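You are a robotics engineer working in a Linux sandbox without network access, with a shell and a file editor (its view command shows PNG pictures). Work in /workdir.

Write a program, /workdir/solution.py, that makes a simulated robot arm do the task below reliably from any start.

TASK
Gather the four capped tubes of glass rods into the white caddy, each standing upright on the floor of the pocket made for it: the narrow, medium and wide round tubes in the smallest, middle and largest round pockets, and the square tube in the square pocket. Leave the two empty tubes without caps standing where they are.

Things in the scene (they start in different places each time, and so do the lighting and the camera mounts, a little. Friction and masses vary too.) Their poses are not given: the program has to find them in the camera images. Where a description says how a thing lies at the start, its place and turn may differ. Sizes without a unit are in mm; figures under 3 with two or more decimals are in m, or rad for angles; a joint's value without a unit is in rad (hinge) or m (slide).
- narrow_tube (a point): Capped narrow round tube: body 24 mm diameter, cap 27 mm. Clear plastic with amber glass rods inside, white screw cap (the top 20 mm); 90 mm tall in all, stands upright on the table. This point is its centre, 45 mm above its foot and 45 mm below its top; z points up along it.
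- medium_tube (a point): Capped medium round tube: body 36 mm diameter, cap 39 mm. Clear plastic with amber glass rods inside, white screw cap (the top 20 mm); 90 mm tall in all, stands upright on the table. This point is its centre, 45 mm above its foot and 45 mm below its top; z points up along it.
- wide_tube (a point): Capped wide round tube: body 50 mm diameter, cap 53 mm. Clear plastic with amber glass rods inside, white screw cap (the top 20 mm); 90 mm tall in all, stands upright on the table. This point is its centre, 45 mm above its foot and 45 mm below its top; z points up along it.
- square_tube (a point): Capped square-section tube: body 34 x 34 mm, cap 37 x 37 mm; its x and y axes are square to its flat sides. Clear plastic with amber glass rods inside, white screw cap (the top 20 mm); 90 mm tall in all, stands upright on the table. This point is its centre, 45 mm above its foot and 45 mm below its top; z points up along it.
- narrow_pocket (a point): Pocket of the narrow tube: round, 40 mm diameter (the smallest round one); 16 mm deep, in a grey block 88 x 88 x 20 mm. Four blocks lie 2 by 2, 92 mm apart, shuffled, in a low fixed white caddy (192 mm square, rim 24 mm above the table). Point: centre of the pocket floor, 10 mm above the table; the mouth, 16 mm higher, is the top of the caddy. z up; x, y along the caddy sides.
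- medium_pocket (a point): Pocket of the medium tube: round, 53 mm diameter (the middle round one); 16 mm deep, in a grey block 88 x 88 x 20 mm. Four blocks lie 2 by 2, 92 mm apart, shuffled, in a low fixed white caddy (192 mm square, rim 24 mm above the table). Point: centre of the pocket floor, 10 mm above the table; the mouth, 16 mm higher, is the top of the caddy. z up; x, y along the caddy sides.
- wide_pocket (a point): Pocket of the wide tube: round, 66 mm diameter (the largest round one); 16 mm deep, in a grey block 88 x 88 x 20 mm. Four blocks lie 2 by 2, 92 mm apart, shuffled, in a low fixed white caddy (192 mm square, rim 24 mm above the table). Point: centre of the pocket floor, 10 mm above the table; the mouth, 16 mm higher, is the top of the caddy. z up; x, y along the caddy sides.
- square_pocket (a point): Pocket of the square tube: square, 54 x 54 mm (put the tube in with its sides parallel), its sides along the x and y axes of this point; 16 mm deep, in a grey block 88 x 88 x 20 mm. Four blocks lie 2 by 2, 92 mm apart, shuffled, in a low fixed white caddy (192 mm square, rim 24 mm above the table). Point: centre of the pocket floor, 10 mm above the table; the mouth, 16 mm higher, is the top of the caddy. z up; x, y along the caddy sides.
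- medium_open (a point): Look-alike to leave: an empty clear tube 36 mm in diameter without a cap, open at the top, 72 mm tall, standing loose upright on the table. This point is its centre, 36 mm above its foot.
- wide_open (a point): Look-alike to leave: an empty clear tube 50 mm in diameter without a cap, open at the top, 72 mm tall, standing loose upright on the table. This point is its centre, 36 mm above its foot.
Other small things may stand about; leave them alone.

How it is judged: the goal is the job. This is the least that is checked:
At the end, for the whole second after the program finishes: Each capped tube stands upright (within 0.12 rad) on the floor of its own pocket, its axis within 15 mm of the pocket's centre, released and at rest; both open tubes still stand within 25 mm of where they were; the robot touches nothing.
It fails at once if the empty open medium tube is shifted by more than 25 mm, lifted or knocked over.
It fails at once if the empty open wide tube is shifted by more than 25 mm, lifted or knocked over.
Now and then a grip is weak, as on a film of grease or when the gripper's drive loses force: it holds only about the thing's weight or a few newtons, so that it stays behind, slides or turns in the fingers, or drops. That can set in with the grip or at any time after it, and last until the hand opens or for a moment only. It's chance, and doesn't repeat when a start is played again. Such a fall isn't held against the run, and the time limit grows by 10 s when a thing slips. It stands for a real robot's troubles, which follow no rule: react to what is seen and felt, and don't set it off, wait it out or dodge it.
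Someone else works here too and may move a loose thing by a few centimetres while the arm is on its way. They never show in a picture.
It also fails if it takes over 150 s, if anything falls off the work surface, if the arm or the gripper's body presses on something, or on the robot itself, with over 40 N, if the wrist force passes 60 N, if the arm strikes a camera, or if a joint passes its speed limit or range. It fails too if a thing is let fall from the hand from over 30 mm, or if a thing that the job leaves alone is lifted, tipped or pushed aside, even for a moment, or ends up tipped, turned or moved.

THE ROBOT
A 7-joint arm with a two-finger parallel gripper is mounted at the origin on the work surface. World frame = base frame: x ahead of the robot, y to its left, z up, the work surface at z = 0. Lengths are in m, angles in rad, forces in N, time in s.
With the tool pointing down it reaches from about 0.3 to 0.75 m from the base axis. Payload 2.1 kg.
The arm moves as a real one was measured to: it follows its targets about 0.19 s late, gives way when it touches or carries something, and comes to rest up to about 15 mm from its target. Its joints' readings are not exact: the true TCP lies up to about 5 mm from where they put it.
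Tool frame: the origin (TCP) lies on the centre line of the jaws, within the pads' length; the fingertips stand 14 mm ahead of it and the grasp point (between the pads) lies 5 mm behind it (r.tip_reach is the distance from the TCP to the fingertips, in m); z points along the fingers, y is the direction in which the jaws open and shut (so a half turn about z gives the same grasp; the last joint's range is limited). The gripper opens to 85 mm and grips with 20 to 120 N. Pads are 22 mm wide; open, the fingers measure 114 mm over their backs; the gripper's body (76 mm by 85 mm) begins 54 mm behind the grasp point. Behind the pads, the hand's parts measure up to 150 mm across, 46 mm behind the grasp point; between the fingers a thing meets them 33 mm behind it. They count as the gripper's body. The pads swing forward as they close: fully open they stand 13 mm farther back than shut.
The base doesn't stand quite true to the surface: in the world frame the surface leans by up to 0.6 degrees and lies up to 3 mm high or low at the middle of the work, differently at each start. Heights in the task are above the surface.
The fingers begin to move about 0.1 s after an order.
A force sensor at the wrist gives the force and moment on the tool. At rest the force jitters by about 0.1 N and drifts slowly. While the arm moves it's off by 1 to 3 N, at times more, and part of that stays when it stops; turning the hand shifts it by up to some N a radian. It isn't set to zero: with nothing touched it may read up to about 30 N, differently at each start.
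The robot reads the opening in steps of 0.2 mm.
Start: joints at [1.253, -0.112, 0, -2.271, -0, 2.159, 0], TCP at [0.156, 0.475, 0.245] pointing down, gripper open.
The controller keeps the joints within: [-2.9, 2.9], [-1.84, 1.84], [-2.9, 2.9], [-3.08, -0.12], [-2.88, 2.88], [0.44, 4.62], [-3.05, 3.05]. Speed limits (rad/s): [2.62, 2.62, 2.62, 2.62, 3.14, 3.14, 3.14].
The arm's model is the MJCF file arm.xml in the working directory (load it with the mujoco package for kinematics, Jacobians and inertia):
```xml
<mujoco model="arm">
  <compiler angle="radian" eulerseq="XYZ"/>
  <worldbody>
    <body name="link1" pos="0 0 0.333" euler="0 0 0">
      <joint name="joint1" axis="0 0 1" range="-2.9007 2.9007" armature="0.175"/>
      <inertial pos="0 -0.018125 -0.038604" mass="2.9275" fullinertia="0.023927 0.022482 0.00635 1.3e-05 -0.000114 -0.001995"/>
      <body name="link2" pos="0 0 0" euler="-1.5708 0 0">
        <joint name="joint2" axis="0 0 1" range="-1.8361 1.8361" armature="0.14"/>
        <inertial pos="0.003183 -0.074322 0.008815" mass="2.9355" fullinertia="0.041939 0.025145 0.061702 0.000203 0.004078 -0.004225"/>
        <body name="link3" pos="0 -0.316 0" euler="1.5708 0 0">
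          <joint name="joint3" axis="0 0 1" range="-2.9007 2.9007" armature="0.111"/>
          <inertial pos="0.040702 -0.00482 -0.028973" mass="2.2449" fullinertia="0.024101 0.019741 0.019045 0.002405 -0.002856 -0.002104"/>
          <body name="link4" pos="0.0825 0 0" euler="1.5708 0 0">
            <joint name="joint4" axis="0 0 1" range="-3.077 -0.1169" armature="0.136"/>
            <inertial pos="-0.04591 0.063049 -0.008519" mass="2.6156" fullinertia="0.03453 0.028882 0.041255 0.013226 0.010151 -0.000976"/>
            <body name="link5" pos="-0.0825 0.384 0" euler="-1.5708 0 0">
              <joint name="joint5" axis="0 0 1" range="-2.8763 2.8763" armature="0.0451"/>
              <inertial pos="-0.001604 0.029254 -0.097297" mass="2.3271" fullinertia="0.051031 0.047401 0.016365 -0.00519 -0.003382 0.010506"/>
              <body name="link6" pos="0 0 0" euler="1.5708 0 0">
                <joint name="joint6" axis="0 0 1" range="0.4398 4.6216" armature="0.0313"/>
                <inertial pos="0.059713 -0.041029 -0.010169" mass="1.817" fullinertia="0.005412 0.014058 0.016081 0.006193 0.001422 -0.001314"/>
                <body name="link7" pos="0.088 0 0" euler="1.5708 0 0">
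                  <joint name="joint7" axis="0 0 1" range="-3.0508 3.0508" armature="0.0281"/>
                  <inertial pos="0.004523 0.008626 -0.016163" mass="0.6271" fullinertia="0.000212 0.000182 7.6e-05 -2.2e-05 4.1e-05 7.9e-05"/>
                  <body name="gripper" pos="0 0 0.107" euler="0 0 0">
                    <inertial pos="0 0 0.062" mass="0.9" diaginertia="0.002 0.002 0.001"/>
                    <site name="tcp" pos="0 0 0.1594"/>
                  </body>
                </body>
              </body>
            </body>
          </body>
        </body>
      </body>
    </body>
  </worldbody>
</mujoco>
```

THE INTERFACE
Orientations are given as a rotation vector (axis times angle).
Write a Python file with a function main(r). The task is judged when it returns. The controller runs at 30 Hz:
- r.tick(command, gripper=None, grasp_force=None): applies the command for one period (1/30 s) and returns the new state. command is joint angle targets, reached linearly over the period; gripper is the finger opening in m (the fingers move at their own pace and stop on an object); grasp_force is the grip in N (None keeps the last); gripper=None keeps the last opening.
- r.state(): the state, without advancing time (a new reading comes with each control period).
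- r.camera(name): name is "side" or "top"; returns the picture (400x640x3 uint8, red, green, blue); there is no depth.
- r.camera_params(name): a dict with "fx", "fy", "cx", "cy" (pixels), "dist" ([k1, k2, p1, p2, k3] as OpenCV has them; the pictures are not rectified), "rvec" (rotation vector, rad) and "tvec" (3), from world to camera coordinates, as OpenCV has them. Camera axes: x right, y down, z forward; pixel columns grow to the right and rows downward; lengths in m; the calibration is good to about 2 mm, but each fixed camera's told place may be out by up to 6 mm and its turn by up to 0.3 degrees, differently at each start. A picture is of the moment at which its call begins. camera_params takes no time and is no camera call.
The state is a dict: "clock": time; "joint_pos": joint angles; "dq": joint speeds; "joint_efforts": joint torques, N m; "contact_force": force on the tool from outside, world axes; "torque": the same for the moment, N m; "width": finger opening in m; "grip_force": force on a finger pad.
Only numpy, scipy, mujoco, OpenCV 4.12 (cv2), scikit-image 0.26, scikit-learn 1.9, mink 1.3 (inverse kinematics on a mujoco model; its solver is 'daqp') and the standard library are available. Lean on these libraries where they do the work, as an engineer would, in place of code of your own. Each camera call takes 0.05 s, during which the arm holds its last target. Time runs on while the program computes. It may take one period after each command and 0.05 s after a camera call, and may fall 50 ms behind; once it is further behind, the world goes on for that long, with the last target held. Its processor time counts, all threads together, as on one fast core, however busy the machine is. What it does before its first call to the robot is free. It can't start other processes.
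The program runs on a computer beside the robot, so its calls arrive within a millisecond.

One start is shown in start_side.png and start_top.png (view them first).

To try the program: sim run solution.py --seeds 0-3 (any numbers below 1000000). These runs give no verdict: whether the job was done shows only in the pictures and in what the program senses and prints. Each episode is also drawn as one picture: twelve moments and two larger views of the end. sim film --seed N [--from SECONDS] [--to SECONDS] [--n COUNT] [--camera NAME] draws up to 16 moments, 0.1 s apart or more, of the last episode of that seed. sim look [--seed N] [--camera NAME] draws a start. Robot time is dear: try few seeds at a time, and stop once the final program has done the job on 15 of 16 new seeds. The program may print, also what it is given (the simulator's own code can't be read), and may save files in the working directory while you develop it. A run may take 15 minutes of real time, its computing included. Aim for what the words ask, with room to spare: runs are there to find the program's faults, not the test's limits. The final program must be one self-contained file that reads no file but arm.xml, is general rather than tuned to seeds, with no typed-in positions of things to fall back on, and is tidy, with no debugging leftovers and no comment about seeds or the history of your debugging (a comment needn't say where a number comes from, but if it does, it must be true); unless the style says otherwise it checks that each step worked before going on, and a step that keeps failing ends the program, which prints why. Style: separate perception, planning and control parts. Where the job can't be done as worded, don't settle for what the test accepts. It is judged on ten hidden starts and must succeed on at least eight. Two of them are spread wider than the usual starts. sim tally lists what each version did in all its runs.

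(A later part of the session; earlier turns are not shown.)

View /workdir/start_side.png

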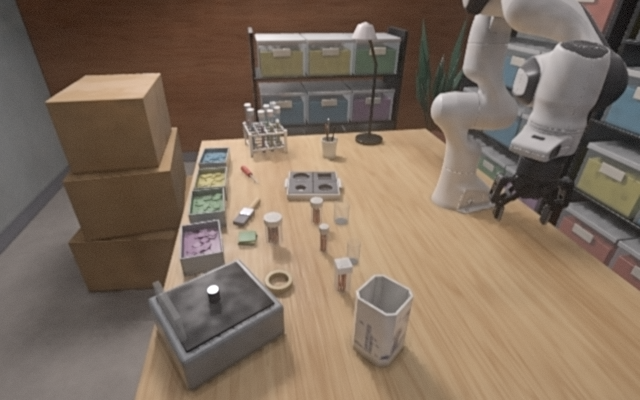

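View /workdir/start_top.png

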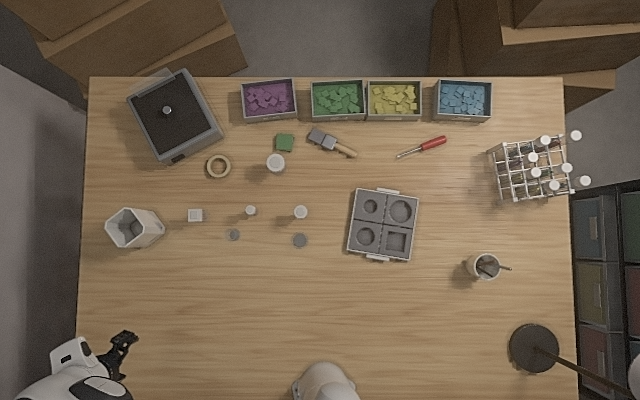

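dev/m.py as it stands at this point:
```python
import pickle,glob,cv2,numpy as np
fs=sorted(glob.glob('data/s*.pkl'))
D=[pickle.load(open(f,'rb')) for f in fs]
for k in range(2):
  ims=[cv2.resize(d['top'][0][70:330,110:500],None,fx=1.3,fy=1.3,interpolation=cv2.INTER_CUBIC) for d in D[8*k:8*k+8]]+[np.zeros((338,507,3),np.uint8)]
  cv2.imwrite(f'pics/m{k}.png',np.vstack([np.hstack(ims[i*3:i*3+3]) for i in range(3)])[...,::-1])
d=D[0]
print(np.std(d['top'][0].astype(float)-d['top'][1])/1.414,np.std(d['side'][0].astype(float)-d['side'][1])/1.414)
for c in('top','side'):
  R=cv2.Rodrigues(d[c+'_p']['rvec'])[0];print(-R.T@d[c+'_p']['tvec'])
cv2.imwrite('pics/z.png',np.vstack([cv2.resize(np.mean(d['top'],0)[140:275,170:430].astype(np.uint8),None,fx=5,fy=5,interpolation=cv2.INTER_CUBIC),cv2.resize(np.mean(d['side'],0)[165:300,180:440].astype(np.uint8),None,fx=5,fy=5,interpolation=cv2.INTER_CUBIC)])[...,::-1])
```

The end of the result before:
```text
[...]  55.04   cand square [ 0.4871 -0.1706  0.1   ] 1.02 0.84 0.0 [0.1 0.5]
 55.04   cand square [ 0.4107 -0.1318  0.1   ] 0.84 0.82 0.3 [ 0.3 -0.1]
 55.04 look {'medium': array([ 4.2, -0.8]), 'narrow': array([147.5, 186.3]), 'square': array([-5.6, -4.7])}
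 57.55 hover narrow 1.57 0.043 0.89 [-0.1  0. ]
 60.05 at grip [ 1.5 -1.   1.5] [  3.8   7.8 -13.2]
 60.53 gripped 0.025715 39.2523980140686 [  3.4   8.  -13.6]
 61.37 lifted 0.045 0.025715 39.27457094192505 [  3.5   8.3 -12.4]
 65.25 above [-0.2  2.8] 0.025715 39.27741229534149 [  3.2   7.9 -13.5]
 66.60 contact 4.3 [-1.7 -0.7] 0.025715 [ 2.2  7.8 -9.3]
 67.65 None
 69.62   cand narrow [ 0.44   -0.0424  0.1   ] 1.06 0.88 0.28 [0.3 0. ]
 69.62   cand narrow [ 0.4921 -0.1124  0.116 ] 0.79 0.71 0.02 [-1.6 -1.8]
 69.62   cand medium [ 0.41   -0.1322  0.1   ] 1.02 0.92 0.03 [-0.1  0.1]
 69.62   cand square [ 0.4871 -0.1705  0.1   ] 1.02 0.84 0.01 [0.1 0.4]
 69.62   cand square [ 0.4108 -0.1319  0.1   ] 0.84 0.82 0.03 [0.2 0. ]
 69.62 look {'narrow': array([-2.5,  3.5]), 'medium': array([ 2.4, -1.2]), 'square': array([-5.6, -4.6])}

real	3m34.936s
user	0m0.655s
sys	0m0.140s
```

View /workdir/pics/film_31_0.png

```bash
cd /workdir; cat > dev/lib.py <<'E'
import pickle,glob,time,sys
DBG=print
exec(''.join(open(f).read() for f in sorted(glob.glob('/workdir/src/[a-e]_*.py'))))
np.set_printoptions(suppress=True,linewidth=200,legacy='1.25')
K=Kinematics()
def load(s):
    D=pickle.load(open(f'data/run{s}.pkl','rb'))
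    D['told']={c:Camera(D['P'][c]) for c in D['P']}
    D['cam']={c:Camera(D['P'][c],*D['cams'][c]) for c in D['P']}
    F=TableFrame();F.rotation,F.origin=D['frame'];D['F']=F
    D['C']=Caddy(*D['caddy'][:2],{k:D['caddy'][2][k.name] for k in KINDS})
    return D
def pose(D,st):
    p,R=K.forward(st['joint_pos']);return D['F'].from_base(p),D['F'].rotation.T@R
def crop(im,u,w,h,z):
    c=np.rint(u).astype(int)-[w//2,h//2]; im=np.pad(im,((200,200),(200,200),(0,0)))
    return cv2.resize(im[c[1]+200:c[1]+200+h,c[0]+200:c[0]+200+w],None,fx=z,fy=z,interpolation=cv2.INTER_CUBIC),lambda p:tuple(map(int,(p-c+.5)*z))
def sheet(ims,n,f='pics/z.png'):
    ims=list(ims)+[np.zeros_like(ims[0])]*(-len(ims)%n)
    cv2.imwrite(f,np.vstack([np.hstack(ims[i:i+n]) for i in range(0,len(ims),n)])[...,::-1])
def snaps(D,tags=None):
    o=[]
    for t,n,im,st,tag in D['shots']:
        if tag and (tags is None or tag in tags):
            p,R=pose(D,st); c,f=crop(im,D['cam'][n].project(p-.03*UP),64,72,3)
            cv2.circle(c,f(D['cam'][n].project(p)),2,(255,0,0),-1);cv2.putText(c,f'{t:.1f} {tag}',(2,12),0,.45,(255,255,0));o.append(c)
    return o
E
cat > dev/v2.py <<'E'
exec(open('dev/lib.py').read())
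D=load(0);o=[]
for t,n,im,st,tag in D['shots'][6:10]:
    p,R=K.forward(st['joint_pos']);v=View(D['told'][n],im);u,s=find_fingertips(v,p,R);c,f=crop(im,u,32,36,6)
    cs=np.array(list(itertools.product((-.011,.011),(-.008,.008),(-.014,.014))))
    for q in silhouette(v.camera.project(p+cs@R.T))[0][::2]+u-v.camera.project(p): cv2.circle(c,f(q),1,(255,0,0),-1)
    o.append(c)
sheet(o+snaps(D),8)
for l in D['log']:
  if 40.5<l['clock']<43.1 or 49.5<l['clock']<52.1:
    if round(l['clock']*30)%3==0: print(round(l['clock'],2),(pose(D,l)[0]*1e3).round(1),((l['cmd']-l['joint_pos'])*1e3).round(0),(l['dq']*1e3).round(0))
E
python dev/v2.py
```

View /workdir/pics/z.png

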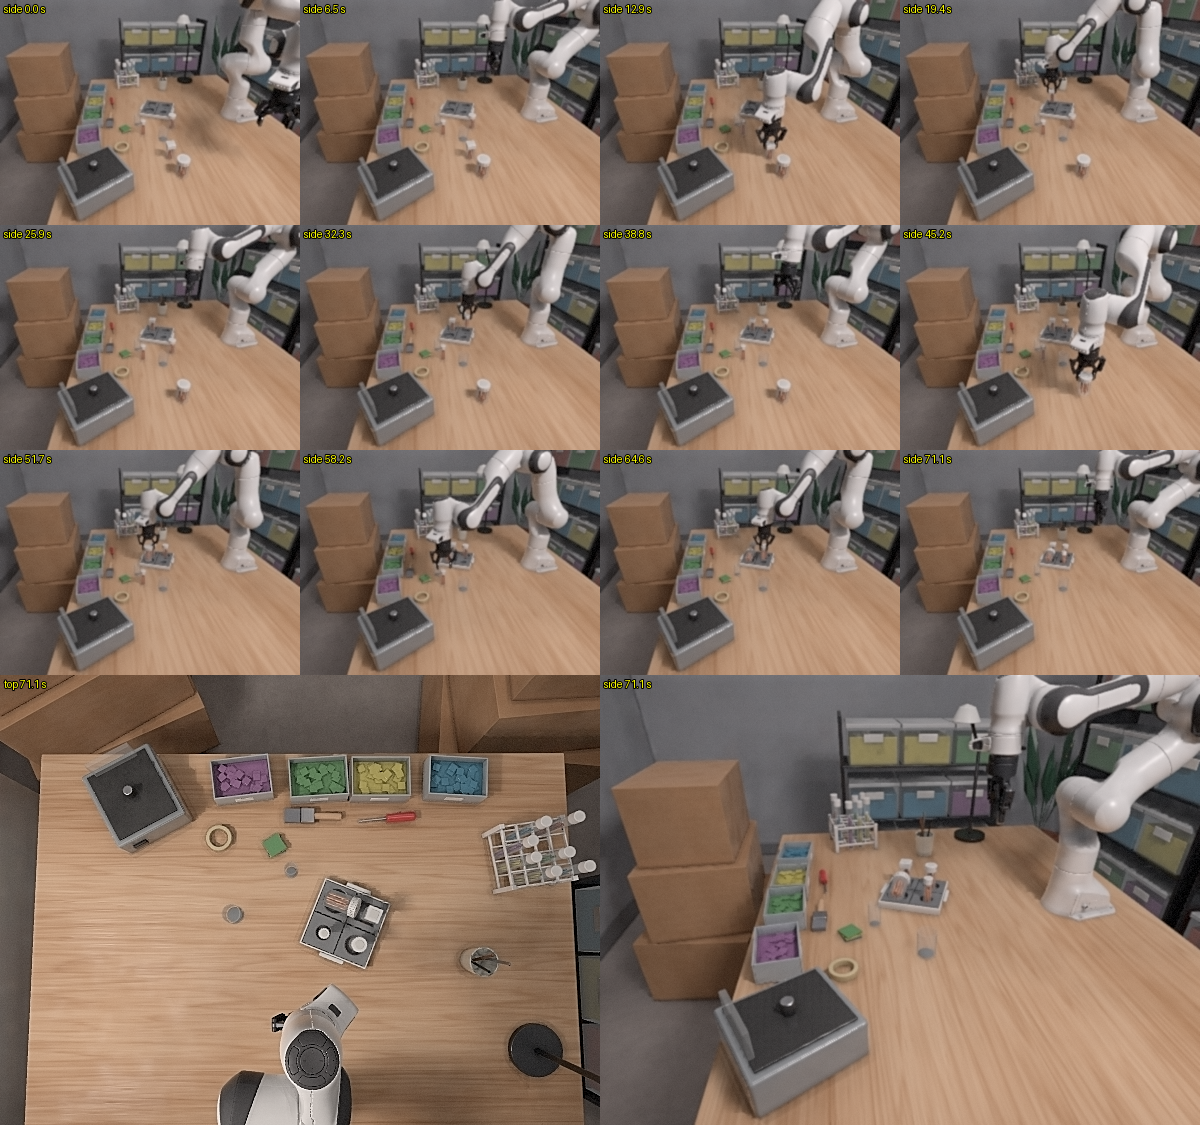

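```text
40.61 [463.3 439.  140.7] [  5.   7.   3.  12.   5. -22. -13.] [16. -0. 19. -1. -1. -7. -6.]
40.71 [462.1 440.1 140.7] [  3.  10.   2.   2.  -1.   0. -11.] [ 13.   0.   3.   1.   1.  -1. -10.]
40.81 [461.7 440.4 140.5] [  3.  19.  -1. -15.  -7.  13.  -9.] [ -0.  14.   0.   1.   0.   1. -13.]
40.91 [460.5 439.2 137. ] [  2.  30.  -2. -18.  -9.  34.  -7.] [  1.  66.  -1. -44.   0.  -1.  -1.]
41.01 [458.  436.6 129. ] [  1.  41.  -3. -19. -10.  59.  -5.] [ -0. 124.  -3. -55.  -0.  77.  -0.]
41.11 [457.2 435.  118.1] [  2.  47.  -2. -17. -11.  70.  -4.] [  0. 177. -10. -68.   0. 226.   0.]
41.21 [457.4 434.2 104.9] [  3.  48.  -1. -13. -11.  69.  -3.] [  0. 217.  -5. -62.   0. 275.   0.]
41.31 [457.4 433.9  90.9] [  3.  41.  -1.  -9. -12.  60.  -1.] [ -1. 228.   0. -39.  -0. 262.  -0.]
41.41 [457.5 433.7  78.2] [  3.  28.  -0.  -7. -14.  47.   1.] [ -1. 201.  -1. -10.  -0. 208.   1.]
41.51 [457.8 433.8  68.7] [  3.  12.  -0.  -5. -19.  35.   6.] [  0. 139.  -0.   1.   1. 145.   0.]
41.61 [458.4 434.1  63.5] [  3.   1.  -0.  -1. -20.  26.  12.] [ -1.  55.   0.   1. -21.  89.  -0.]
41.71 [459.6 434.9  63. ] [  3.  -4.  -0.   3. -19.  21.  19.] [ 1. -2.  0. 11. -5. 65. -1.]
41.81 [461.5 436.6  64.3] [  3.  -8.  -0.   1. -23.  16.  26.] [ 0. -1.  0. 35.  1. 40.  0.]
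41.91 [463.5 438.5  66.4] [  3. -12.   0.  -4. -23.  14.  33.] [  0.  -5.   0.  44. -11.  10.   1.]
42.01 [465.2 440.   68.8] [  3. -12.   0.  -8. -22.  13.  34.] [  0. -22.   1.  25.  -5.   1.  36.]
42.11 [466.1 440.8  70.8] [  3. -11.   0. -11. -22.  13.  32.] [  1. -26.   0.  -1.  -2.  -1.  27.]
42.21 [466.4 441.1  72. ] [  3. -10.   0. -16. -22.  13.  30.] [  1. -10.   0.   2.  -0.  -1.  15.]
42.31 [466.5 441.2  72.2] [  3. -11.   1. -22. -22.  13.  29.] [ 0. -0.  0. -0. -0.  1.  7.]
42.41 [466.4 441.1  72.1] [  3. -13.   1. -24. -21.  13.  26.] [-0.  0.  0. -4.  1.  2.  1.]
42.51 [466.3 441.   71.9] [  3. -16.   1. -25. -21.  13.  21.] [-1.  0. -1. -4. -3.  1. -0.]
42.61 [466.3 440.8  71.9] [  3. -19.   1. -27. -20.  13.  15.] [-1. -1. -0. -0. -8.  1. -0.]
42.71 [466.3 440.8  71.9] [  3. -21.   1. -29. -19.  13.   9.] [ -1.   1.  -0.  -0. -10.  -0.   1.]
42.81 [466.4 440.7  71.9] [  3. -22.   1. -30. -18.  13.   3.] [ 2. -2. -0. -0. -9. -0. -1.]
42.91 [466.5 440.6  72. ] [  3. -22.   1. -32. -16.  13.  -2.] [ 1. -2.  1. -1. -8.  0.  0.]
43.01 [466.5 440.5  71.9] [  2. -22.   1. -33. -15.  13.  -6.] [-0. -1.  0. -7. -5. -0. -8.]
49.51 [528.6 -79.5 115.4] [ -9.   3.  13.  16. -18. -29.  23.] [-0. -1. 17.  5.  1. -3. -1.]
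49.61 [528.7 -78.6 115.4] [ -6.   3.  11.  14. -18. -29.  29.] [ 0. -0. 13. -1. -1. -2.  0.]
49.71 [528.5 -77.9 115.3] [ -5.   3.   8.  10. -18. -27.  33.] [  1.  -0.  10.   0.   1. -21.  27.]
49.81 [527.9 -77.5 115. ] [ -5.   3.   7.   6. -19. -24.  30.] [  0.   5.   2.  -0.  -0. -25.  26.]
49.91 [527.1 -77.4 114.3] [ -4.   2.   2.   3. -19. -21.  28.] [ -0.  13.   1.  -0.  -0. -18.  18.]
50.01 [526.5 -77.3 113.4] [ -4.  -0.  -2.  -1. -19. -19.  25.] [-1. 19. -1. -1.  1. -8. 20.]
50.11 [525.9 -77.6 112.2] [ -4.  -3.  -5.  -5. -19. -17.  23.] [ -1.  21. -16.   0.   1.  -2.  10.]
50.21 [525.1 -78.9 111.2] [ -4.  -6.  -3.  -8. -19.  -8.  18.] [  0.  14. -32.  -7.  -0.   0.   0.]
50.31 [524.3 -80.3 110.4] [ -4.  -8.  -1.  -7. -19.   1.  11.] [  2.   2. -19.  -7.   1.  -0.  -0.]
50.41 [524.1 -81.  110.4] [ -4. -12.   0.  -7. -20.  10.   4.] [ 0.  1. -3. -1. -1. -3.  1.]
50.51 [524.1 -81.  110.4] [ -3. -16.   0.  -7. -19.  19.  -2.] [-1. -0.  1. -0. -9. -0.  1.]
50.61 [524.8 -81.3 110.7] [ -3. -20.   0.  -8. -18.  20.  -9.] [  0.  -0.   1.   4. -15.  57.   0.]
50.71 [526.7 -81.7 111.8] [ -3. -21.   1.  -9. -17.  16. -11.] [ -0. -13.  -1.  12.  -6.  35. -31.]
50.81 [528.1 -82.  113.4] [ -3. -21.   1. -10. -14.  14.  -9.] [  0. -25.   1.   8.   0.   4. -25.]
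50.91 [528.8 -82.1 114.8] [ -3. -19.   1. -11.  -7.   6.  -7.] [ -1. -23.  -0.  -0.  -1.   0.  -5.]
51.01 [529.1 -82.1 115.7] [ -3. -18.   1. -12.  -1.  -1.  -7.] [ 1. -7.  0. -0. -0.  2. -1.]
51.19 [529.1 -82.1 115.7] [ -2.  -5.   1. -13.   8.  34.  -7.] [ 1. -1.  0.  1.  0. -0.  0.]
51.29 [529.7 -82.2 115.9] [ -2.   1.   2. -15.  15.  39.  -8.] [ 0. -1.  0.  0.  0. 60. -0.]
51.39 [530.9 -82.4 116.1] [ -1.   7.   2. -17.  22.  40.  -9.] [-0. 13.  1. -9.  0. 51.  1.]
51.49 [531.1 -82.4 114.6] [  2.  12.   4. -17.  27.  42. -10.] [ -1.  40.   0. -24.  22.  63.  -0.]
51.59 [530.6 -81.9 111.4] [  4.  14.   7. -16.  24.  42. -11.] [  1.  64.   9. -28.  23.  75.   0.]
51.69 [530.  -80.6 107.1] [  4.  15.   5. -15.  23.  41. -11.] [  9.  80.  23. -23.  11.  80.   1.]
51.79 [529.5 -78.8 102.6] [  3.  14.   3. -14.  22.  40. -12.] [ 13.  83.  13. -17.   2.  80.  -0.]
51.89 [529.5 -77.9  99. ] [  2.  14.   2. -13.  17.  39. -13.] [-1.  8. -2. -3. -9. 75. -0.]
51.99 [529.9 -77.8  99.1] [-6. -6.  6. -1.  3.  7.  6.] [-1.  1. -1. -1. -0.  4.  1.]
```

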